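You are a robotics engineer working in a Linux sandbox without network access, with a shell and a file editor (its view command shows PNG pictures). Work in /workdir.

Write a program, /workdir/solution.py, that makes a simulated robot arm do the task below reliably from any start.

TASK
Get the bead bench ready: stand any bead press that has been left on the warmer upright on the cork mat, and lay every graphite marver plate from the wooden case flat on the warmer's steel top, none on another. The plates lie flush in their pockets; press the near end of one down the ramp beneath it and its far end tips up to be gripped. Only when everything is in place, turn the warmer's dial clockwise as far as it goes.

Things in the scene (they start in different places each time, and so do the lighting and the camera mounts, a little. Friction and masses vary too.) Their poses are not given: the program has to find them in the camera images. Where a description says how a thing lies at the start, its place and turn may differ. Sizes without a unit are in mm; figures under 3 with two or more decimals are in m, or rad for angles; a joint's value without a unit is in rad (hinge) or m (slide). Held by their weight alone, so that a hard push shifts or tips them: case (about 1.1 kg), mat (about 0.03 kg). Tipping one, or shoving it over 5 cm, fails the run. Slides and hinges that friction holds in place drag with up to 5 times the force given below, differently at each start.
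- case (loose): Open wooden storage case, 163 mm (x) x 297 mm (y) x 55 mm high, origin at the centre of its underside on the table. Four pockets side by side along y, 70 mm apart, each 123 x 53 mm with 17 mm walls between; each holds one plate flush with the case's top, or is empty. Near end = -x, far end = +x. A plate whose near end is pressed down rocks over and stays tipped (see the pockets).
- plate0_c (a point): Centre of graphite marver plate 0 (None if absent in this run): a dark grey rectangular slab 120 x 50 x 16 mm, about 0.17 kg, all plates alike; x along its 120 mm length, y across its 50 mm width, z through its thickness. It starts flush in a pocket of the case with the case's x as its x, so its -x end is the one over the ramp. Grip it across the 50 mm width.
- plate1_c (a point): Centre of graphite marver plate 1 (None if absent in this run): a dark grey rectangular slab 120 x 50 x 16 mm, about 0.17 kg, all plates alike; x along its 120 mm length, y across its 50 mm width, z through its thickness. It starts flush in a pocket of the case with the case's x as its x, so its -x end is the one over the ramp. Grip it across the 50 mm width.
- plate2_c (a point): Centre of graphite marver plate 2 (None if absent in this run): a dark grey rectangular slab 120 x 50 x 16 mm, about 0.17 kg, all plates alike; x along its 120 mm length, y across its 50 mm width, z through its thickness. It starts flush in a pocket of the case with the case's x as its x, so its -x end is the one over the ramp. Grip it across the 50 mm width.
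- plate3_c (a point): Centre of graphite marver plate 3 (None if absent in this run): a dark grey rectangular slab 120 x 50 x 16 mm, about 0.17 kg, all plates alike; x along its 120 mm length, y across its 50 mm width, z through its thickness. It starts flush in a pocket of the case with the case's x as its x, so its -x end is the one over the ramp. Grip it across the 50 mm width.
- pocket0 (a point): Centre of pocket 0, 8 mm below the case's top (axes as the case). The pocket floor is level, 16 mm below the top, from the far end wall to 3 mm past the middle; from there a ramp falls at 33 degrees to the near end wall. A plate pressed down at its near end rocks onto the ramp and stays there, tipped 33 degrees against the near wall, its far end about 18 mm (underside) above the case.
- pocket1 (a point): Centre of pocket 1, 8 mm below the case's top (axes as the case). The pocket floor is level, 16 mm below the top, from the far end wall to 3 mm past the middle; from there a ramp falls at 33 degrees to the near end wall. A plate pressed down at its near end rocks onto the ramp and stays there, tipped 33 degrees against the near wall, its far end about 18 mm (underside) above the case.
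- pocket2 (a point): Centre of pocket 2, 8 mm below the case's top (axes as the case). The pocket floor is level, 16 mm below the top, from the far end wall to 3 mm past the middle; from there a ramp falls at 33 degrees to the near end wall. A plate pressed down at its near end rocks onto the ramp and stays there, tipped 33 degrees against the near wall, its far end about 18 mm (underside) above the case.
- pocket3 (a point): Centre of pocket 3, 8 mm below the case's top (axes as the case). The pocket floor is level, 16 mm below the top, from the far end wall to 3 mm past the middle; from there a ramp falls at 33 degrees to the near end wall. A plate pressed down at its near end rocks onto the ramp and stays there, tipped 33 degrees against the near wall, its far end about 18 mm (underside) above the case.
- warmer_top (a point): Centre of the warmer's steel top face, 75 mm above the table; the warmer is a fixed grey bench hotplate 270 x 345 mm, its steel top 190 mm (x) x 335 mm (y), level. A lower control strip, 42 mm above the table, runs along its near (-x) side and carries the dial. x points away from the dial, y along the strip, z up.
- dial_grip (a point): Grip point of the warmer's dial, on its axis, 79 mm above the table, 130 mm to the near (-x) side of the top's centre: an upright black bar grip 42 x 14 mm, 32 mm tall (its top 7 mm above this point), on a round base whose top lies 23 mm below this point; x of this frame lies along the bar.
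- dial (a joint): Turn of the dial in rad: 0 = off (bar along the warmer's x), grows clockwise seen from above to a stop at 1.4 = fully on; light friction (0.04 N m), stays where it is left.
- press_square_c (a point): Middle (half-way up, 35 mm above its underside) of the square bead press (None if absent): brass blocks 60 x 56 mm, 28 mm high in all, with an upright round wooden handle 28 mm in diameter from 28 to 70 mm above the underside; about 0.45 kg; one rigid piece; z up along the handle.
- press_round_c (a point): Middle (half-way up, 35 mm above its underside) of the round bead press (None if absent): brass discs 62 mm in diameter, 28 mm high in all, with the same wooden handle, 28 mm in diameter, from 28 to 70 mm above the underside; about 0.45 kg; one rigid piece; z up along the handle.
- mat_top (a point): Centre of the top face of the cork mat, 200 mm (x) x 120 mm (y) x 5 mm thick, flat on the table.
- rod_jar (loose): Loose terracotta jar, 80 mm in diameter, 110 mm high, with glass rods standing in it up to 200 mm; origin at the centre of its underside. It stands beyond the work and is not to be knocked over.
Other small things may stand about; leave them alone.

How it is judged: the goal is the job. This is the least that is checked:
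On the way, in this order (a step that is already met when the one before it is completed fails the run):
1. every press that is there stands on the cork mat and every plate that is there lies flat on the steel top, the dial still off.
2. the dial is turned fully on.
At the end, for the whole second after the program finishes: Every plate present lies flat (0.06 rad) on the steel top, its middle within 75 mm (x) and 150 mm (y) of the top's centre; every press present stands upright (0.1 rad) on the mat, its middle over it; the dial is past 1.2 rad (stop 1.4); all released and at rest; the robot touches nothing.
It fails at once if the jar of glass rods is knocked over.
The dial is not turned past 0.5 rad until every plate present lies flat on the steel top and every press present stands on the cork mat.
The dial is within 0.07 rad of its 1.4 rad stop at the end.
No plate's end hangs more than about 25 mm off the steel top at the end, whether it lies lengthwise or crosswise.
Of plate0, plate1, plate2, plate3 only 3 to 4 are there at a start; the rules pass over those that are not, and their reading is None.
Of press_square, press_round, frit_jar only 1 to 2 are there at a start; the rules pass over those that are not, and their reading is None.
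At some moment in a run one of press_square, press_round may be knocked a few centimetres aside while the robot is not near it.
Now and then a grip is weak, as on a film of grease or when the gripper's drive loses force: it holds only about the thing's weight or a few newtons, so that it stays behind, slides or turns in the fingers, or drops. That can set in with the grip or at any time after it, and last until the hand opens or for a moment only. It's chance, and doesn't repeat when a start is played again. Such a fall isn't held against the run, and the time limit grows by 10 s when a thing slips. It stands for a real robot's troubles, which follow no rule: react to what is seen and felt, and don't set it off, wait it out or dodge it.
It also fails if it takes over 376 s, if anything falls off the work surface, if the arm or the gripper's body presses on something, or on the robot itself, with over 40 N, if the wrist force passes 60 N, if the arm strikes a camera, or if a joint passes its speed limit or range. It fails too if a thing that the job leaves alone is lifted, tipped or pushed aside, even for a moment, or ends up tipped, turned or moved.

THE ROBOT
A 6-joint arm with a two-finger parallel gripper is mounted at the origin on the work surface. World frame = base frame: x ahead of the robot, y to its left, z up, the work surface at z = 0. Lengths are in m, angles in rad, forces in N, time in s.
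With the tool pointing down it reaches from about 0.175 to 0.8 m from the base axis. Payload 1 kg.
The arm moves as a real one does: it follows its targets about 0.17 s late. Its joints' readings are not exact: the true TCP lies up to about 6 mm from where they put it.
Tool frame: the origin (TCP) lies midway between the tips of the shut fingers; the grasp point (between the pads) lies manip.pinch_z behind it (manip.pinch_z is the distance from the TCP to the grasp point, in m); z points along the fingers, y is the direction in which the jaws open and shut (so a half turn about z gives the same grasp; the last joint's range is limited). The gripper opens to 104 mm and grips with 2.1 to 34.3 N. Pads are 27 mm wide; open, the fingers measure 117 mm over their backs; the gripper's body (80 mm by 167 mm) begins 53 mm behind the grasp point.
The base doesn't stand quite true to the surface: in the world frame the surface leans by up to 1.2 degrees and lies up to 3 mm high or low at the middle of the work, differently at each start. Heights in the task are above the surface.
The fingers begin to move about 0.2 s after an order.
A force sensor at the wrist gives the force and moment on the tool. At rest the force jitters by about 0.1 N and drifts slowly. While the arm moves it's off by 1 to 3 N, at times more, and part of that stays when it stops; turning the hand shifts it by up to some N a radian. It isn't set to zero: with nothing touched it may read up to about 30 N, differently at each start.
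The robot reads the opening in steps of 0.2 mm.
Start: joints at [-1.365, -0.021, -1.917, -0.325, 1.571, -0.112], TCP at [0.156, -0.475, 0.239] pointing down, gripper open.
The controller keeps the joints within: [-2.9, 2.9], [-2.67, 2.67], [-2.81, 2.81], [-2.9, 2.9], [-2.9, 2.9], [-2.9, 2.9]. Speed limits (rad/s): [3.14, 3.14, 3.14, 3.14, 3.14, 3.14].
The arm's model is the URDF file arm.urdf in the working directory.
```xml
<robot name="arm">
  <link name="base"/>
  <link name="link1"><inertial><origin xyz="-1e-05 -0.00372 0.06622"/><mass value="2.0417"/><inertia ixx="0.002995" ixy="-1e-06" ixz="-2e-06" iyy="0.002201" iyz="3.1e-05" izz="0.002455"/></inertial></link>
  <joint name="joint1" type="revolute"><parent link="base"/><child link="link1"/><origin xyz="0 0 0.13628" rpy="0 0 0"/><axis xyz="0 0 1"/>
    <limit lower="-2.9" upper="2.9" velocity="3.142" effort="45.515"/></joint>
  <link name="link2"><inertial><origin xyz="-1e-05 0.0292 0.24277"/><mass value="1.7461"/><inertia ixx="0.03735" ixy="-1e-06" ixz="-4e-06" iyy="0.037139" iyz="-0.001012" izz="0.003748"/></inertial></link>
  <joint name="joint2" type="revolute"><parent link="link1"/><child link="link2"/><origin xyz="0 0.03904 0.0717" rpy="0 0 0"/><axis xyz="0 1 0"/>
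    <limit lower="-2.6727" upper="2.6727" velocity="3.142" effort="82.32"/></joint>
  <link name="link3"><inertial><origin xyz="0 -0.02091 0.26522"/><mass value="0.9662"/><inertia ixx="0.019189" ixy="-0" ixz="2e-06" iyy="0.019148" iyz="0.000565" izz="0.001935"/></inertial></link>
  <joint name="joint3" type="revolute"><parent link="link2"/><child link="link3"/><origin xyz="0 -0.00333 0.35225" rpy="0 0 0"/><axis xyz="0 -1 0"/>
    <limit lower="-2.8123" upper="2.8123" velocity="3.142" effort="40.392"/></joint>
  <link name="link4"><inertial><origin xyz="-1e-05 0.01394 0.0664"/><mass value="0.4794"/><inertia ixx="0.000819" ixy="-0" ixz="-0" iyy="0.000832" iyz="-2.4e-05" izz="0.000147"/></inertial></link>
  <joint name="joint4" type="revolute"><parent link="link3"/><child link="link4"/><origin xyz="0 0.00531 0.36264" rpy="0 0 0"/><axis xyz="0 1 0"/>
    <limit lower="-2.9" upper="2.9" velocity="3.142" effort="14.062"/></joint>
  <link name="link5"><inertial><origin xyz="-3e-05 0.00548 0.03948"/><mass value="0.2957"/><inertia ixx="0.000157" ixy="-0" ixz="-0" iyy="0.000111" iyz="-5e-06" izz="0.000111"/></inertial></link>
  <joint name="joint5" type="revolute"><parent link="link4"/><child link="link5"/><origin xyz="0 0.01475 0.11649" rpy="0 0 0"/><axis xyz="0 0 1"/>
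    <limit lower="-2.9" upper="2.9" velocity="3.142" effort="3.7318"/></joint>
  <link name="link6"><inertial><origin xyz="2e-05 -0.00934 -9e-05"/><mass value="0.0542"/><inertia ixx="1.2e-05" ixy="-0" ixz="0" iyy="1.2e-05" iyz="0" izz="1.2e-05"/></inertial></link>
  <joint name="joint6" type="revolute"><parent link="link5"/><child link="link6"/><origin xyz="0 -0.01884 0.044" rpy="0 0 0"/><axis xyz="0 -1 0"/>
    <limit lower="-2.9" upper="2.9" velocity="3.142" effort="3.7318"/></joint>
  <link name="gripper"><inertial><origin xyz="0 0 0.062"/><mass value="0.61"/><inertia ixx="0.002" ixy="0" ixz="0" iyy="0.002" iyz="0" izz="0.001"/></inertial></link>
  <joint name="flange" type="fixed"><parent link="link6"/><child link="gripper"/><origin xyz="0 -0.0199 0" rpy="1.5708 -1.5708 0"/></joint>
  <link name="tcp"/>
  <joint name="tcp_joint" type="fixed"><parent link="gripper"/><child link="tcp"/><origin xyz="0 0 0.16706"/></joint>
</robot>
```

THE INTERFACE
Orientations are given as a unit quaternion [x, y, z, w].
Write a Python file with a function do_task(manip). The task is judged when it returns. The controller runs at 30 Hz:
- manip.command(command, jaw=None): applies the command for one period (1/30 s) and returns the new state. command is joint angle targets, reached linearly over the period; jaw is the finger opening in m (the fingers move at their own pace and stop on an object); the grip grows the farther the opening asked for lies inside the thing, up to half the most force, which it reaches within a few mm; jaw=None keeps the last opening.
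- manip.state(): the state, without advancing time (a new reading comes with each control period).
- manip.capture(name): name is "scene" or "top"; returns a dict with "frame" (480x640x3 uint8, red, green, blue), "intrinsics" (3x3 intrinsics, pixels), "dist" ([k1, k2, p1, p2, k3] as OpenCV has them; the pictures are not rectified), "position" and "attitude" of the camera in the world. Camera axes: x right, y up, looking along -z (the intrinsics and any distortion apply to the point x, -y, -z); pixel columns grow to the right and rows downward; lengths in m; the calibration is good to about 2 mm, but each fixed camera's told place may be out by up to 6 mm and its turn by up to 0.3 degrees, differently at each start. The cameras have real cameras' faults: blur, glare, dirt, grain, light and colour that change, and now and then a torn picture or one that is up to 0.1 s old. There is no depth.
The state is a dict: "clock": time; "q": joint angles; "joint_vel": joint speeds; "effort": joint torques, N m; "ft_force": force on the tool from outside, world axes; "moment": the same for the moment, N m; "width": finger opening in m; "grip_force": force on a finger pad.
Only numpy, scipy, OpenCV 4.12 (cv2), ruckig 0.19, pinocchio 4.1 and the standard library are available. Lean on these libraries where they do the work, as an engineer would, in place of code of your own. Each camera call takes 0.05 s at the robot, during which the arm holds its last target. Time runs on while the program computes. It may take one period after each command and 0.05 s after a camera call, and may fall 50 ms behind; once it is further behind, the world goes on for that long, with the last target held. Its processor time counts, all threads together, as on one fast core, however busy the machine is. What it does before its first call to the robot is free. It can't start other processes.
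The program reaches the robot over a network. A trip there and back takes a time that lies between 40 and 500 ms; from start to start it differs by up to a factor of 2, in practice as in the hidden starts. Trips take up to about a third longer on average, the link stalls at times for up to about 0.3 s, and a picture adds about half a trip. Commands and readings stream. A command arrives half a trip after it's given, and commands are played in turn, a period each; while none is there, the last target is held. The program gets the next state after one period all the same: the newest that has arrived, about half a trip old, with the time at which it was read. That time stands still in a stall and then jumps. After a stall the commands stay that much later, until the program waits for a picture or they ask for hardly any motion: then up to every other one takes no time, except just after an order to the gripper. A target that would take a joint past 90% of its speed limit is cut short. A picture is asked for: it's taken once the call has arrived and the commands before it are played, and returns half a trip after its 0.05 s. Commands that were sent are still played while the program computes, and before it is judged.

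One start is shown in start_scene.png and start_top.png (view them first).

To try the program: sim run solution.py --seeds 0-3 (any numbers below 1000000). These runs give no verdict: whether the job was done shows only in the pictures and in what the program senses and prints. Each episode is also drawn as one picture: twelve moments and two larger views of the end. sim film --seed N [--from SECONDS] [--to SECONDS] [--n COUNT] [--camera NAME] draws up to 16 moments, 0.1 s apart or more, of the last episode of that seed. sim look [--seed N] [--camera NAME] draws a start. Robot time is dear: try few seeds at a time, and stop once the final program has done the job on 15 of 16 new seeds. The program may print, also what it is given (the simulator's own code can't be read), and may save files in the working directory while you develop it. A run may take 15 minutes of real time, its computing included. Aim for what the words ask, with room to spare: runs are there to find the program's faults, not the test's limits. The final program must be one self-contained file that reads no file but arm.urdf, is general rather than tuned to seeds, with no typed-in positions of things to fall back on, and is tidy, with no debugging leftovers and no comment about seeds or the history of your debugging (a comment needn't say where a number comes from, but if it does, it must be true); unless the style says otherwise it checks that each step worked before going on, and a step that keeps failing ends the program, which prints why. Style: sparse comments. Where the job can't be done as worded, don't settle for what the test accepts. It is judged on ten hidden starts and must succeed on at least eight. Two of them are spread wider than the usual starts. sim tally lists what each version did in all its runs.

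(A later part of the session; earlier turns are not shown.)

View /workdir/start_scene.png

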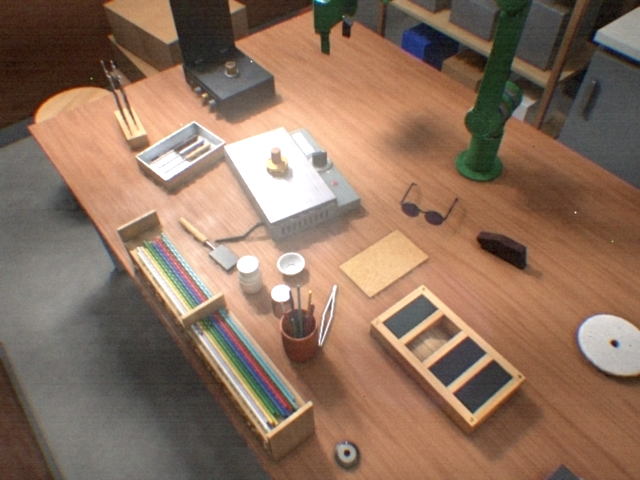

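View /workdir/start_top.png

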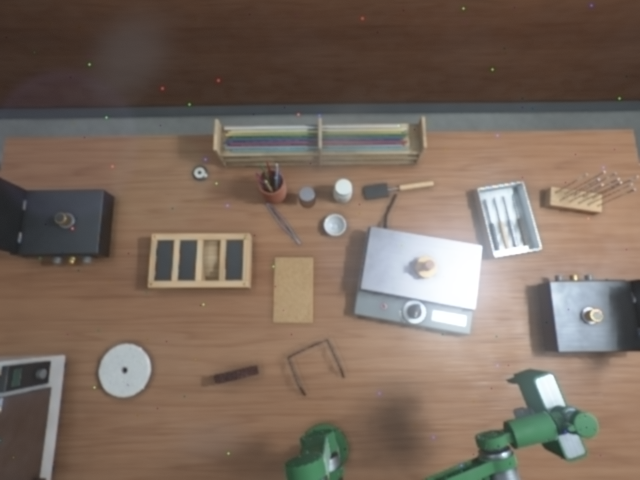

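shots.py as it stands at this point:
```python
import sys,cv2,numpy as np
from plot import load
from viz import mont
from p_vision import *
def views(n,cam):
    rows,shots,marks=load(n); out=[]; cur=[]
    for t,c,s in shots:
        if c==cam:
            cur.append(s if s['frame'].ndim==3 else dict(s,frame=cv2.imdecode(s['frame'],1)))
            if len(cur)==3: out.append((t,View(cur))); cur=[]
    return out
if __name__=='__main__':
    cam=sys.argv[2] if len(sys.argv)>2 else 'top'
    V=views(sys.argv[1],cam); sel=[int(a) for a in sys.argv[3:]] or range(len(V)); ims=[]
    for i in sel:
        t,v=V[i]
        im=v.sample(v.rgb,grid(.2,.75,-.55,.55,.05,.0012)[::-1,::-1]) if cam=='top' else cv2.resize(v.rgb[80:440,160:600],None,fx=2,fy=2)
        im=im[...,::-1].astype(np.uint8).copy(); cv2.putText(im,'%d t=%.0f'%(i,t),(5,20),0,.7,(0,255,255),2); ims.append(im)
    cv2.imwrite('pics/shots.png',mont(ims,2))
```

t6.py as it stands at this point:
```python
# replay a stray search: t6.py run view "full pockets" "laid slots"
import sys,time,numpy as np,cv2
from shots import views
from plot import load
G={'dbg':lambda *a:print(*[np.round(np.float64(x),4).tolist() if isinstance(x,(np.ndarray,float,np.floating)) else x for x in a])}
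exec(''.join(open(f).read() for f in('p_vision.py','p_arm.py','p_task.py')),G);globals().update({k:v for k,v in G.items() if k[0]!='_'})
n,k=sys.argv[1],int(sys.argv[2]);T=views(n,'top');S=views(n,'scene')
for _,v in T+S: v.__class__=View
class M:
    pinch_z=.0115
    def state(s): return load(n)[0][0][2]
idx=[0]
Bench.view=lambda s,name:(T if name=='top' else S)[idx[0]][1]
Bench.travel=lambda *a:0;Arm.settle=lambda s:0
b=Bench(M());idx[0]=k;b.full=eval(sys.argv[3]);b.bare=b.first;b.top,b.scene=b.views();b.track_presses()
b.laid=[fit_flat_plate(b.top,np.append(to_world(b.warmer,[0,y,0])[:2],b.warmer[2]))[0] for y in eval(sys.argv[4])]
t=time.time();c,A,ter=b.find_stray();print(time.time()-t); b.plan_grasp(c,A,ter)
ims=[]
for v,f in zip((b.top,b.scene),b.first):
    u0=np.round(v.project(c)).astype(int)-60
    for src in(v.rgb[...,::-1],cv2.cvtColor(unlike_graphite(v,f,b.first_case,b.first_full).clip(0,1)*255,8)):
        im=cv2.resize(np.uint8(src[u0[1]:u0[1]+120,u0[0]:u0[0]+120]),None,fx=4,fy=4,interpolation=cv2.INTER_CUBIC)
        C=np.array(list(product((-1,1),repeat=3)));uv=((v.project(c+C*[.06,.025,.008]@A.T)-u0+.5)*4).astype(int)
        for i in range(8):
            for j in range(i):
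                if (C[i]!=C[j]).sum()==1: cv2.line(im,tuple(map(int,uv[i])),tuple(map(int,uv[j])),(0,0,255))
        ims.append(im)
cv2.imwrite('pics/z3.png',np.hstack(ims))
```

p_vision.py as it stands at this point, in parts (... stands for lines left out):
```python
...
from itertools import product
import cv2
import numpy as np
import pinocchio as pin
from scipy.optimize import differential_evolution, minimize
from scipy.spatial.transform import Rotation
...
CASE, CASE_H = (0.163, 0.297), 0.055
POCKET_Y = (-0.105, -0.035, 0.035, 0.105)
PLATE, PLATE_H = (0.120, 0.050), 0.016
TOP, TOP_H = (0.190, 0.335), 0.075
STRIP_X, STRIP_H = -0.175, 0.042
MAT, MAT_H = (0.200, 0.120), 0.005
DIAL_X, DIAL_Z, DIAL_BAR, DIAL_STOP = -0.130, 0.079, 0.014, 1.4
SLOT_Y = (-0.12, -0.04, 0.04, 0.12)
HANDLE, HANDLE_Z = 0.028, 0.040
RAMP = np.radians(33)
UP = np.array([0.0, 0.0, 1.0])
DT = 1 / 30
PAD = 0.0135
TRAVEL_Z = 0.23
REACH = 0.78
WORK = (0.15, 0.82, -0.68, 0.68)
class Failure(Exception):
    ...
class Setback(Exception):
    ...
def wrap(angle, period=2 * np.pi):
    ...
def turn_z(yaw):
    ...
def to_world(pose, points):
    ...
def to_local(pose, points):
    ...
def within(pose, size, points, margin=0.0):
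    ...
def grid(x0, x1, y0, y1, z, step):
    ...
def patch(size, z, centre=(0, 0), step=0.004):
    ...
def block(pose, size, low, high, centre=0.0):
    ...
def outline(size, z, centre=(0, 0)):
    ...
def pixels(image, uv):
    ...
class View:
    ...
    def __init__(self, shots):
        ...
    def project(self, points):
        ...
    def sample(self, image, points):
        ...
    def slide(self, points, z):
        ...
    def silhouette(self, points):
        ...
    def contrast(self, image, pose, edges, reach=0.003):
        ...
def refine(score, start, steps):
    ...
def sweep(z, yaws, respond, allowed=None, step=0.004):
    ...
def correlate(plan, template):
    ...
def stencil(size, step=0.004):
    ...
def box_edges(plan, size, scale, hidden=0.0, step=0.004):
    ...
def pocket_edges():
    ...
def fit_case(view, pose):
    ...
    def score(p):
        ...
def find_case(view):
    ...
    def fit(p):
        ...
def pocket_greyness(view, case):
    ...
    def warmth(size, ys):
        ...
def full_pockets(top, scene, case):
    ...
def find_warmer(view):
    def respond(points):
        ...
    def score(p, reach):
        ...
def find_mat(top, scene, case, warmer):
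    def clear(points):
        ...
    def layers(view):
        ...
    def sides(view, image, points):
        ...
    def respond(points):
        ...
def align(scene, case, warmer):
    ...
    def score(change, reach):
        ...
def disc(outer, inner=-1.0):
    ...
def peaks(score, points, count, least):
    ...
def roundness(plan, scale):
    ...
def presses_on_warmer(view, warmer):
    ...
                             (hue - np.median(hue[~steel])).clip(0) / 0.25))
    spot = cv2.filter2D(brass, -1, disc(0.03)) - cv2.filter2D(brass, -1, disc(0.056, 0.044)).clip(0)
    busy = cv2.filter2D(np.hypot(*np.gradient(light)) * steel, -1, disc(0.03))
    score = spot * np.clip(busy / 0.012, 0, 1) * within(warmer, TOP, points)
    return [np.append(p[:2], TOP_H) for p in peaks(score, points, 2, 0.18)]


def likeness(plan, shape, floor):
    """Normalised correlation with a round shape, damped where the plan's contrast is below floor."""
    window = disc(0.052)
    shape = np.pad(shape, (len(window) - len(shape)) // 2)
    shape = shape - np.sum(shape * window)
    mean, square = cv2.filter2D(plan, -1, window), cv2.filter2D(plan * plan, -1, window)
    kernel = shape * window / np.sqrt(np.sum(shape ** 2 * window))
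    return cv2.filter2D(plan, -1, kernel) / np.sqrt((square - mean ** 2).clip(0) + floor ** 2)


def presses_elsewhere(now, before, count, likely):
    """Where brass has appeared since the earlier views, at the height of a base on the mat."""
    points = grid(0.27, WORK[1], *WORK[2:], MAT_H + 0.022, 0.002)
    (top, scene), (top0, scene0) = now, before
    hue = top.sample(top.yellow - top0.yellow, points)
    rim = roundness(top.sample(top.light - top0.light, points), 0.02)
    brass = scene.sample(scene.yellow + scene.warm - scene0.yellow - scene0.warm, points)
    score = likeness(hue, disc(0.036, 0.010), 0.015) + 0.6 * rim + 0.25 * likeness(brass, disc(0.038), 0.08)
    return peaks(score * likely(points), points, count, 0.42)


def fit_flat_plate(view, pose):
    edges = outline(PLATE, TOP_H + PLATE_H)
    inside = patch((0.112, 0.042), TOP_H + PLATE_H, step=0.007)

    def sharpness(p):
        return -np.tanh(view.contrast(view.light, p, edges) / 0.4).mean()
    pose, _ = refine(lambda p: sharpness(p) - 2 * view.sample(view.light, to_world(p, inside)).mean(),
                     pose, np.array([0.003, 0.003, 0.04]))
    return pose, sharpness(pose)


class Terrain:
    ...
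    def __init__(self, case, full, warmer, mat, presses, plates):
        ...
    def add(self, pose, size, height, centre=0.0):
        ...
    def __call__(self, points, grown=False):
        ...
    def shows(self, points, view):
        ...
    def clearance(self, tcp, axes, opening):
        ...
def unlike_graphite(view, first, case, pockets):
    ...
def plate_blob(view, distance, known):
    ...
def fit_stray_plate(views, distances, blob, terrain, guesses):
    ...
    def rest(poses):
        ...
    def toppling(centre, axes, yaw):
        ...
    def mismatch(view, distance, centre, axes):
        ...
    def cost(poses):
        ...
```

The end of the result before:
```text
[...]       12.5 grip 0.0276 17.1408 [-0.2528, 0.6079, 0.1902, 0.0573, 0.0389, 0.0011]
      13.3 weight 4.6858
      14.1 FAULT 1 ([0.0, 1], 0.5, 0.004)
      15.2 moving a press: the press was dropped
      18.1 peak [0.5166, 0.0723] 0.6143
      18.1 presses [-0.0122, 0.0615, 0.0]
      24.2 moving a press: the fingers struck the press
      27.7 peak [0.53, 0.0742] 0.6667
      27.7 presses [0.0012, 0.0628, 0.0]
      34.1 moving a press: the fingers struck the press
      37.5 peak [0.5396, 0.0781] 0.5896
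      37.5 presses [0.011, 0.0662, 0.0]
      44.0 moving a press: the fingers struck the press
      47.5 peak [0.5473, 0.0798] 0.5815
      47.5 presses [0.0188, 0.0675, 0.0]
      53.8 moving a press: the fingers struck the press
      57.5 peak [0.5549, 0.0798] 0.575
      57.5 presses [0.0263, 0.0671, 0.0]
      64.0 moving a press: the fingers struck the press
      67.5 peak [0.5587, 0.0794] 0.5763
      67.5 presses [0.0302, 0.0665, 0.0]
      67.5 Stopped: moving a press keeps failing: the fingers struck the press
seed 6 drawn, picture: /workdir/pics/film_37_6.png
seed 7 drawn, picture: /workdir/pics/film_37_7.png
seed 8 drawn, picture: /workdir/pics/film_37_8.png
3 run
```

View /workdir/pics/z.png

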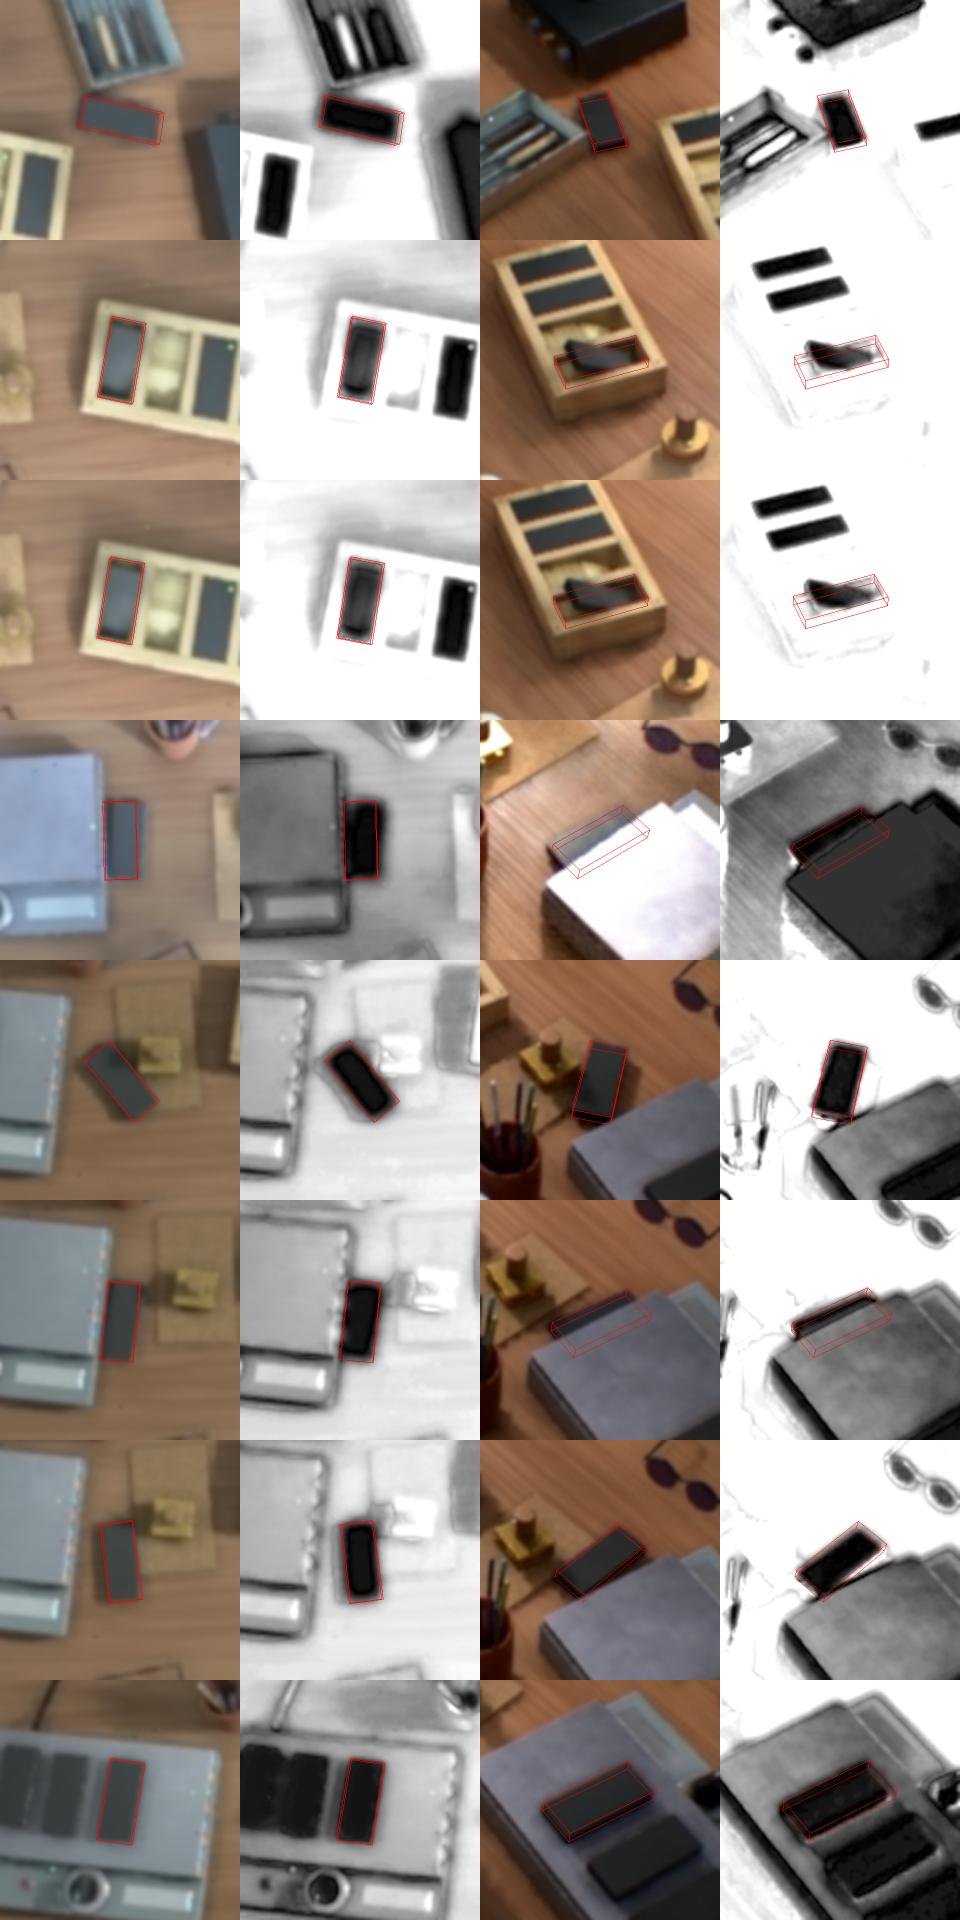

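```bash
cd /workdir; cat > t7.py <<'E'
from shots import *
import p_vision
p_vision.dbg=lambda *a:0
rows=[]
for n,k,(x,y) in[('2825031833',1,(.478,.06)),('2825031833',2,(.48,.046)),('2825031833',3,(.47,.03)),('2825116575',1,(.448,.027)),('2825137401',1,(.517,.072)),('2825137401',5,(.555,.08))]:
  ims=[]
  for cam in('top','scene'):
    V=views(n,cam);v=V[k][1];r=V[0][1];u=np.round(v.project(np.array([x,y,.03]))).astype(int)-36
    c=lambda a:cv2.resize(a[u[1]:u[1]+72,u[0]:u[0]+72],None,fx=4,fy=4,interpolation=cv2.INTER_CUBIC).clip(0,255).astype(np.uint8)
    ims.append(c(v.rgb[...,::-1]*(140/np.median(v.rgb[u[1]:u[1]+72,u[0]:u[0]+72,0]))))
    for im,g in((v.light-r.light,200),(v.yellow-r.yellow,500)): ims.append(cv2.cvtColor(c(128+im*g),8))
  rows.append(np.hstack(ims))
cv2.imwrite('pics/z3.png',np.vstack(rows))
E
python t7.py
```

View /workdir/pics/z3.png

View /workdir/pics/film_37_7.png

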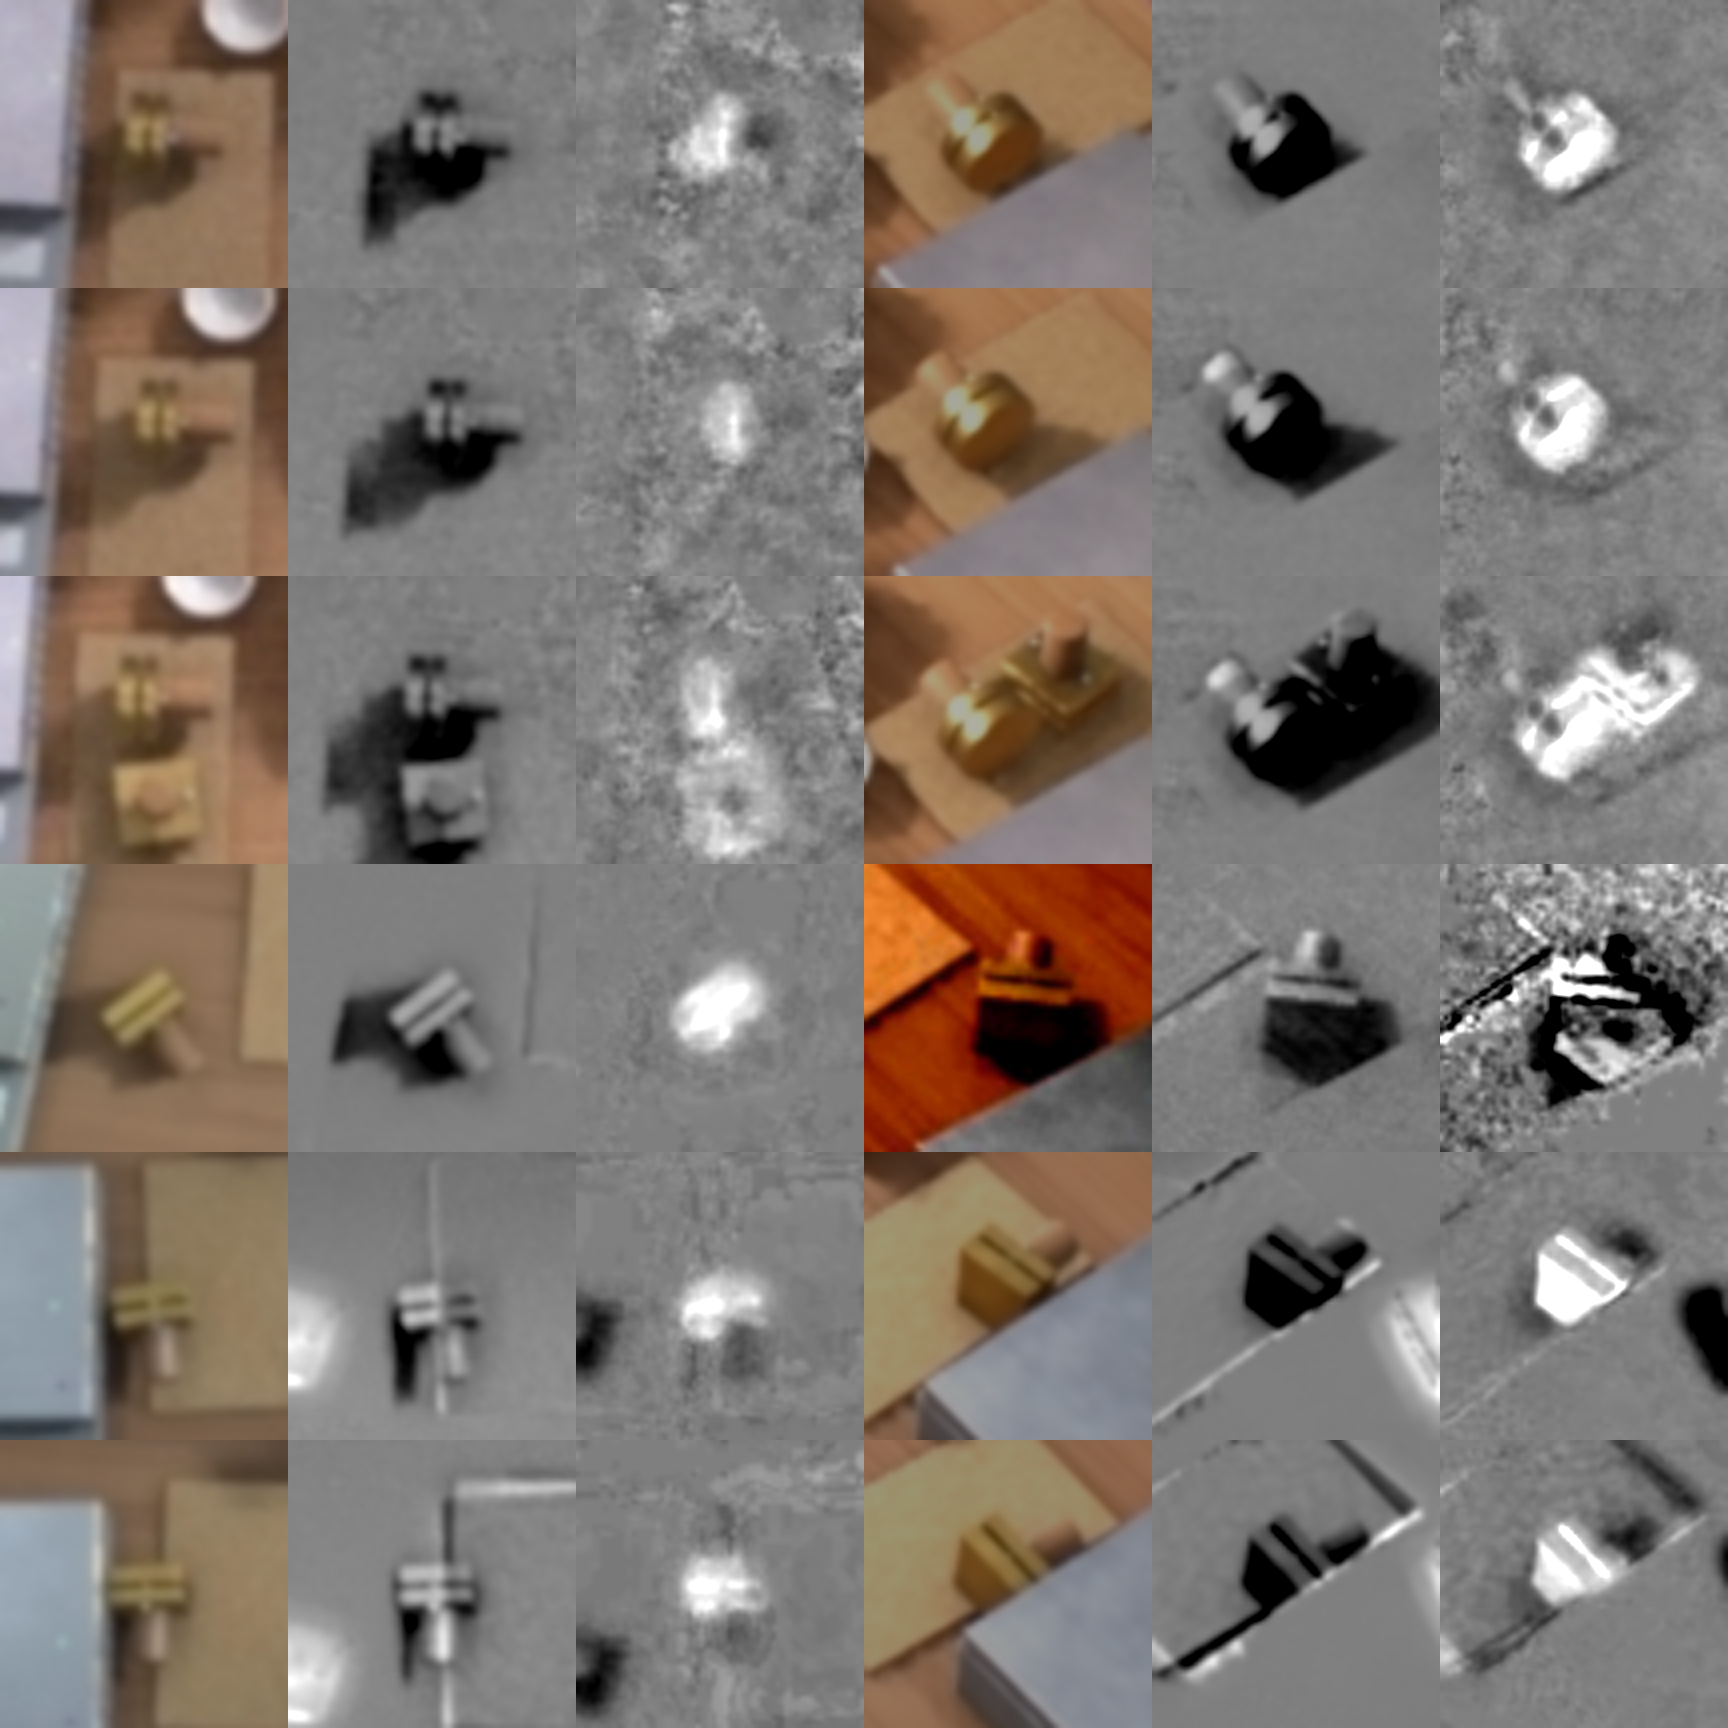

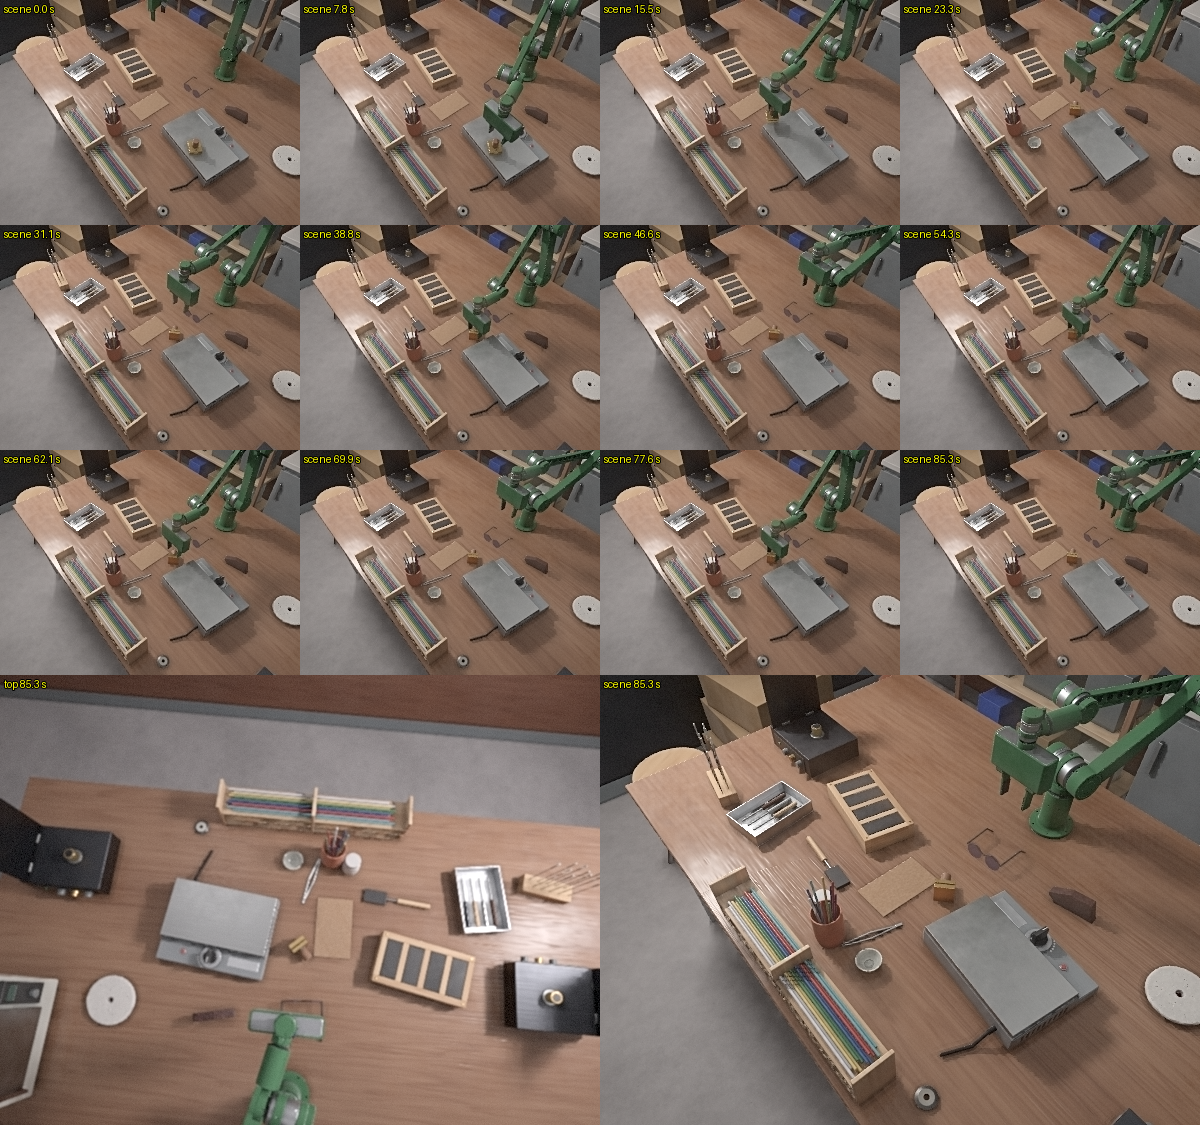

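```bash
cd /workdir; python - <<'E'
s=open('p_vision.py').read()
a=s.index("def likeness"); b=s.index("def presses_elsewhere")
s=s[:a]+'''def likeness(plan, shape, floor):
    """Normalised correlation with a press-sized shape, damped where the plan's contrast is below floor."""
    window = disc(0.052)
    shape = np.pad(shape, (len(window) - len(shape)) // 2)
    shape = shape - np.sum(shape * window)
    mean, square = cv2.filter2D(plan, -1, window), cv2.filter2D(plan * plan, -1, window)
    kernel = shape * window / np.sqrt(np.sum(shape ** 2 * window))
    return cv2.filter2D(plan, -1, kernel) / np.sqrt((square - mean ** 2).clip(0) + floor ** 2)


'''+s[b:]
s=s.replace('''def fit_flat_plate''','''def lying_press(now, before, press):
    """For a press on its side, the brass's (x, y) and the handle's heading, likelier one first."""
    points = grid(-0.08, 0.081, -0.08, 0.081, 0.045, 0.002) + press
    hue = now[0].sample(now[0].yellow - before[0].yellow, points)
    near = np.linalg.norm(points[..., :2] - press[:2], axis=-1) < 0.028
    yaws, cells = np.arange(0, np.pi, np.pi / 24), stencil((0.105, 0.105), 0.002)
    scores = np.array([likeness(hue, np.float32(within((0, 0, yaw), (0.038, 0.068), cells)), 0.015) * near
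                       for yaw in yaws])
    turn, row, column = np.unravel_index(np.argmax(scores), scores.shape)
    dbg('lying',scores.max(),np.max(likeness(hue, disc(0.036, 0.010), 0.015) * near))
    if scores.max() < np.max(likeness(hue, disc(0.036, 0.010), 0.015) * near) + 0.05:
        return None
    edges = outline((0.042, HANDLE), press[2] + 0.033, (0.035, 0))[[0, 1, 3]]
    change = now[0].light - before[0].light

    def handle(pose):
        return np.abs(np.tanh(now[0].contrast(change, pose, edges) / 0.1).mean(axis=1)).mean()
    fits = [max((handle(p), *p) for p in np.append(points[row, column, :2], yaws[turn] + flip)
                + list(product((-0.004, 0, 0.004), (-0.004, 0, 0.004), (-0.12, 0, 0.12)))) for flip in (0, np.pi)]
    dbg('handle',np.array(fits))
    return [np.array(fit[1:]) for fit in sorted(fits, reverse=True)]


def follow_mat(view, mat):
    edges, cork, steps = outline(MAT, MAT_H), view.light + 0.5 * view.yellow, np.arange(-0.04, 0.041, 0.004)
    shifts = np.array(list(product(steps, steps, [0])))

    def scores(yaw):
        sides = to_world([*mat[:2], yaw], [edges[:, 0] + side * 0.004 * edges[:, 1] for side in (-1, 1)])
        inner, outer = view.sample(cork, sides.reshape(2, 1, -1, 3) + shifts[:, None])
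        return np.clip((inner - outer) / 0.07, 0, 1).mean(axis=1)
    turns = np.linspace(-0.25, 0.25, 11)
    table = np.array([scores(mat[2] + turn) for turn in turns])
    turn, shift = np.unravel_index(np.argmax(table), table.shape)
    moved = table.max() > table[len(turns) // 2, len(shifts) // 2] + 0.2
    if moved: dbg('mat',table.max(),table[len(turns) // 2, len(shifts) // 2],shifts[shift],turns[turn])
    return mat + [*shifts[shift, :2], turns[turn]] if moved else mat


def fit_flat_plate''')
open('p_vision.py','w').write(s)
E
cat > t8.py <<'E'
import p_vision,sys
from p_vision import *
from shots import views
for n in sys.argv[1:]:
  p_vision.dbg=lambda *a:0
  T=views(n,'top');S=views(n,'scene');w=find_warmer(T[0][1]);c=find_case(T[0][1]);align(S[0][1],c,w);m=find_mat(T[0][1],S[0][1],c,w);N=len(presses_on_warmer(T[0][1],w))
  for k in range(1,min(len(T),len(S),6)):
    S[k][1].position,S[k][1].axes=S[0][1].position,S[0][1].axes;t=T[k][1];print(n,k,end=' ');p_vision.dbg=lambda *a:0
    now,bef=[t,S[k][1]],[T[0][1],S[0][1]]
    ps=presses_elsewhere(now,bef,N-len(presses_on_warmer(t,w)),lambda P:(~within(c,CASE,t.slide(P,CASE_H),.015)&~within(w,TOP,t.slide(P,TOP_H),.012))*np.interp(np.linalg.norm(P[...,:2]-m[:2],axis=-1),[.12,.45],[1,.5]))
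    p_vision.dbg=lambda *a:print(*[x if isinstance(x,str) else np.round(np.float64(x),3).tolist() for x in a],end=' | ')
    m=follow_mat(t,m)
    for p in ps: lying_press(now,bef,p*[1,1,0])
    print()
E
python t8.py 2825031833 2825116575 2825137401 1090071238 740121100 9992356679 2234530654 2234530549
```

```text
2825031833 1 lying 0.757 0.492 | handle [[0.303, 0.482, 0.063, 1.298], [0.754, 0.482, 0.071, 4.32]] | 
2825031833 2 lying 0.731 0.505 | handle [[0.479, 0.482, 0.04, 1.953], [0.511, 0.486, 0.044, 4.854]] | 
2825031833 3 lying 0.532 0.556 | lying 0.674 0.352 | handle [[0.383, 0.47, 0.033, 1.833], [0.609, 0.47, 0.037, 4.854]] | 
2825116575 1 lying 0.831 0.578 | handle [[0.222, 0.446, 0.033, 0.905], [0.552, 0.446, 0.029, 4.047]] | 
2825116575 2 lying 0.835 0.576 | handle [[0.31, 0.445, 0.028, 1.036], [0.601, 0.445, 0.024, 4.058]] | 
2825116575 3 lying 0.839 0.624 | handle [[0.241, 0.445, 0.025, 0.905], [0.54, 0.445, 0.021, 4.047]] | 
2825116575 4 lying 0.837 0.582 | handle [[0.321, 0.446, 0.022, 1.036], [0.572, 0.454, 0.014, 4.058]] | 
2825116575 5 lying 0.843 0.587 | handle [[0.22, 0.445, 0.016, 0.905], [0.676, 0.445, 0.012, 4.047]] | 
2825137401 1 lying 0.793 0.512 | handle [[0.147, 0.512, 0.072, 0.404], [0.681, 0.508, 0.076, 3.545]] | 
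2825137401 2 lying 0.794 0.525 | handle [[0.159, 0.517, 0.079, 0.513], [0.775, 0.521, 0.075, 3.414]] | 
2825137401 3 lying 0.789 0.502 | handle [[0.191, 0.534, 0.082, 0.131], [0.859, 0.538, 0.082, 3.272]] | 
2825137401 4 mat 0.953 0.556 [0.008, -0.0, 0.0] -0.1 | lying 0.772 0.54 | handle [[0.348, 0.541, 0.084, 0.0], [0.839, 0.549, 0.08, 3.262]] | 
2825137401 5 lying 0.792 0.543 | handle [[0.436, 0.555, 0.08, -0.12], [0.912, 0.555, 0.076, 3.142]] | 
1090071238 1 lying 0.491 0.693 | 
1090071238 2 lying 0.523 0.619 | 
1090071238 3 lying 0.532 0.63 | 
1090071238 4 lying 0.522 0.614 | 
1090071238 5 lying 0.531 0.616 | 
740121100 1 lying 0.579 0.735 | 
740121100 2 lying 0.545 0.749 | 
740121100 3 lying 0.573 0.768 | 
740121100 4 lying 0.568 0.767 | 
740121100 5 lying 0.574 0.767 | 
9992356679 1 lying 0.607 0.586 | 
9992356679 2 lying 0.582 0.461 | handle [[0.395, 0.504, -0.03, 2.236], [0.677, 0.504, -0.022, 5.618]] | lying 0.552 0.553 | 
9992356679 3 lying 0.452 0.521 | lying 0.504 0.437 | handle [[0.327, 0.487, 0.02, 1.974], [0.571, 0.483, 0.02, 5.236]] | 
9992356679 4 lying 0.619 0.556 | handle [[0.152, 0.414, -0.05, 3.131], [0.774, 0.414, -0.042, 6.272]] | lying 0.547 0.473 | handle [[0.312, 0.481, 0.02, 2.214], [0.562, 0.481, 0.016, 5.356]] | 
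9992356679 5 lying 0.529 0.505 | lying 0.563 0.585 | 
2234530654 1 lying 0.63 0.719 | 
2234530654 2 
2234530654 3 
2234530654 4 
2234530654 5 
2234530549 1 lying 0.63 0.764 | 
2234530549 2 lying 0.631 0.765 | 
2234530549 3 lying 0.633 0.758 | 
2234530549 4 lying 0.637 0.756 | 
2234530549 5 lying 0.617 0.764 |
```

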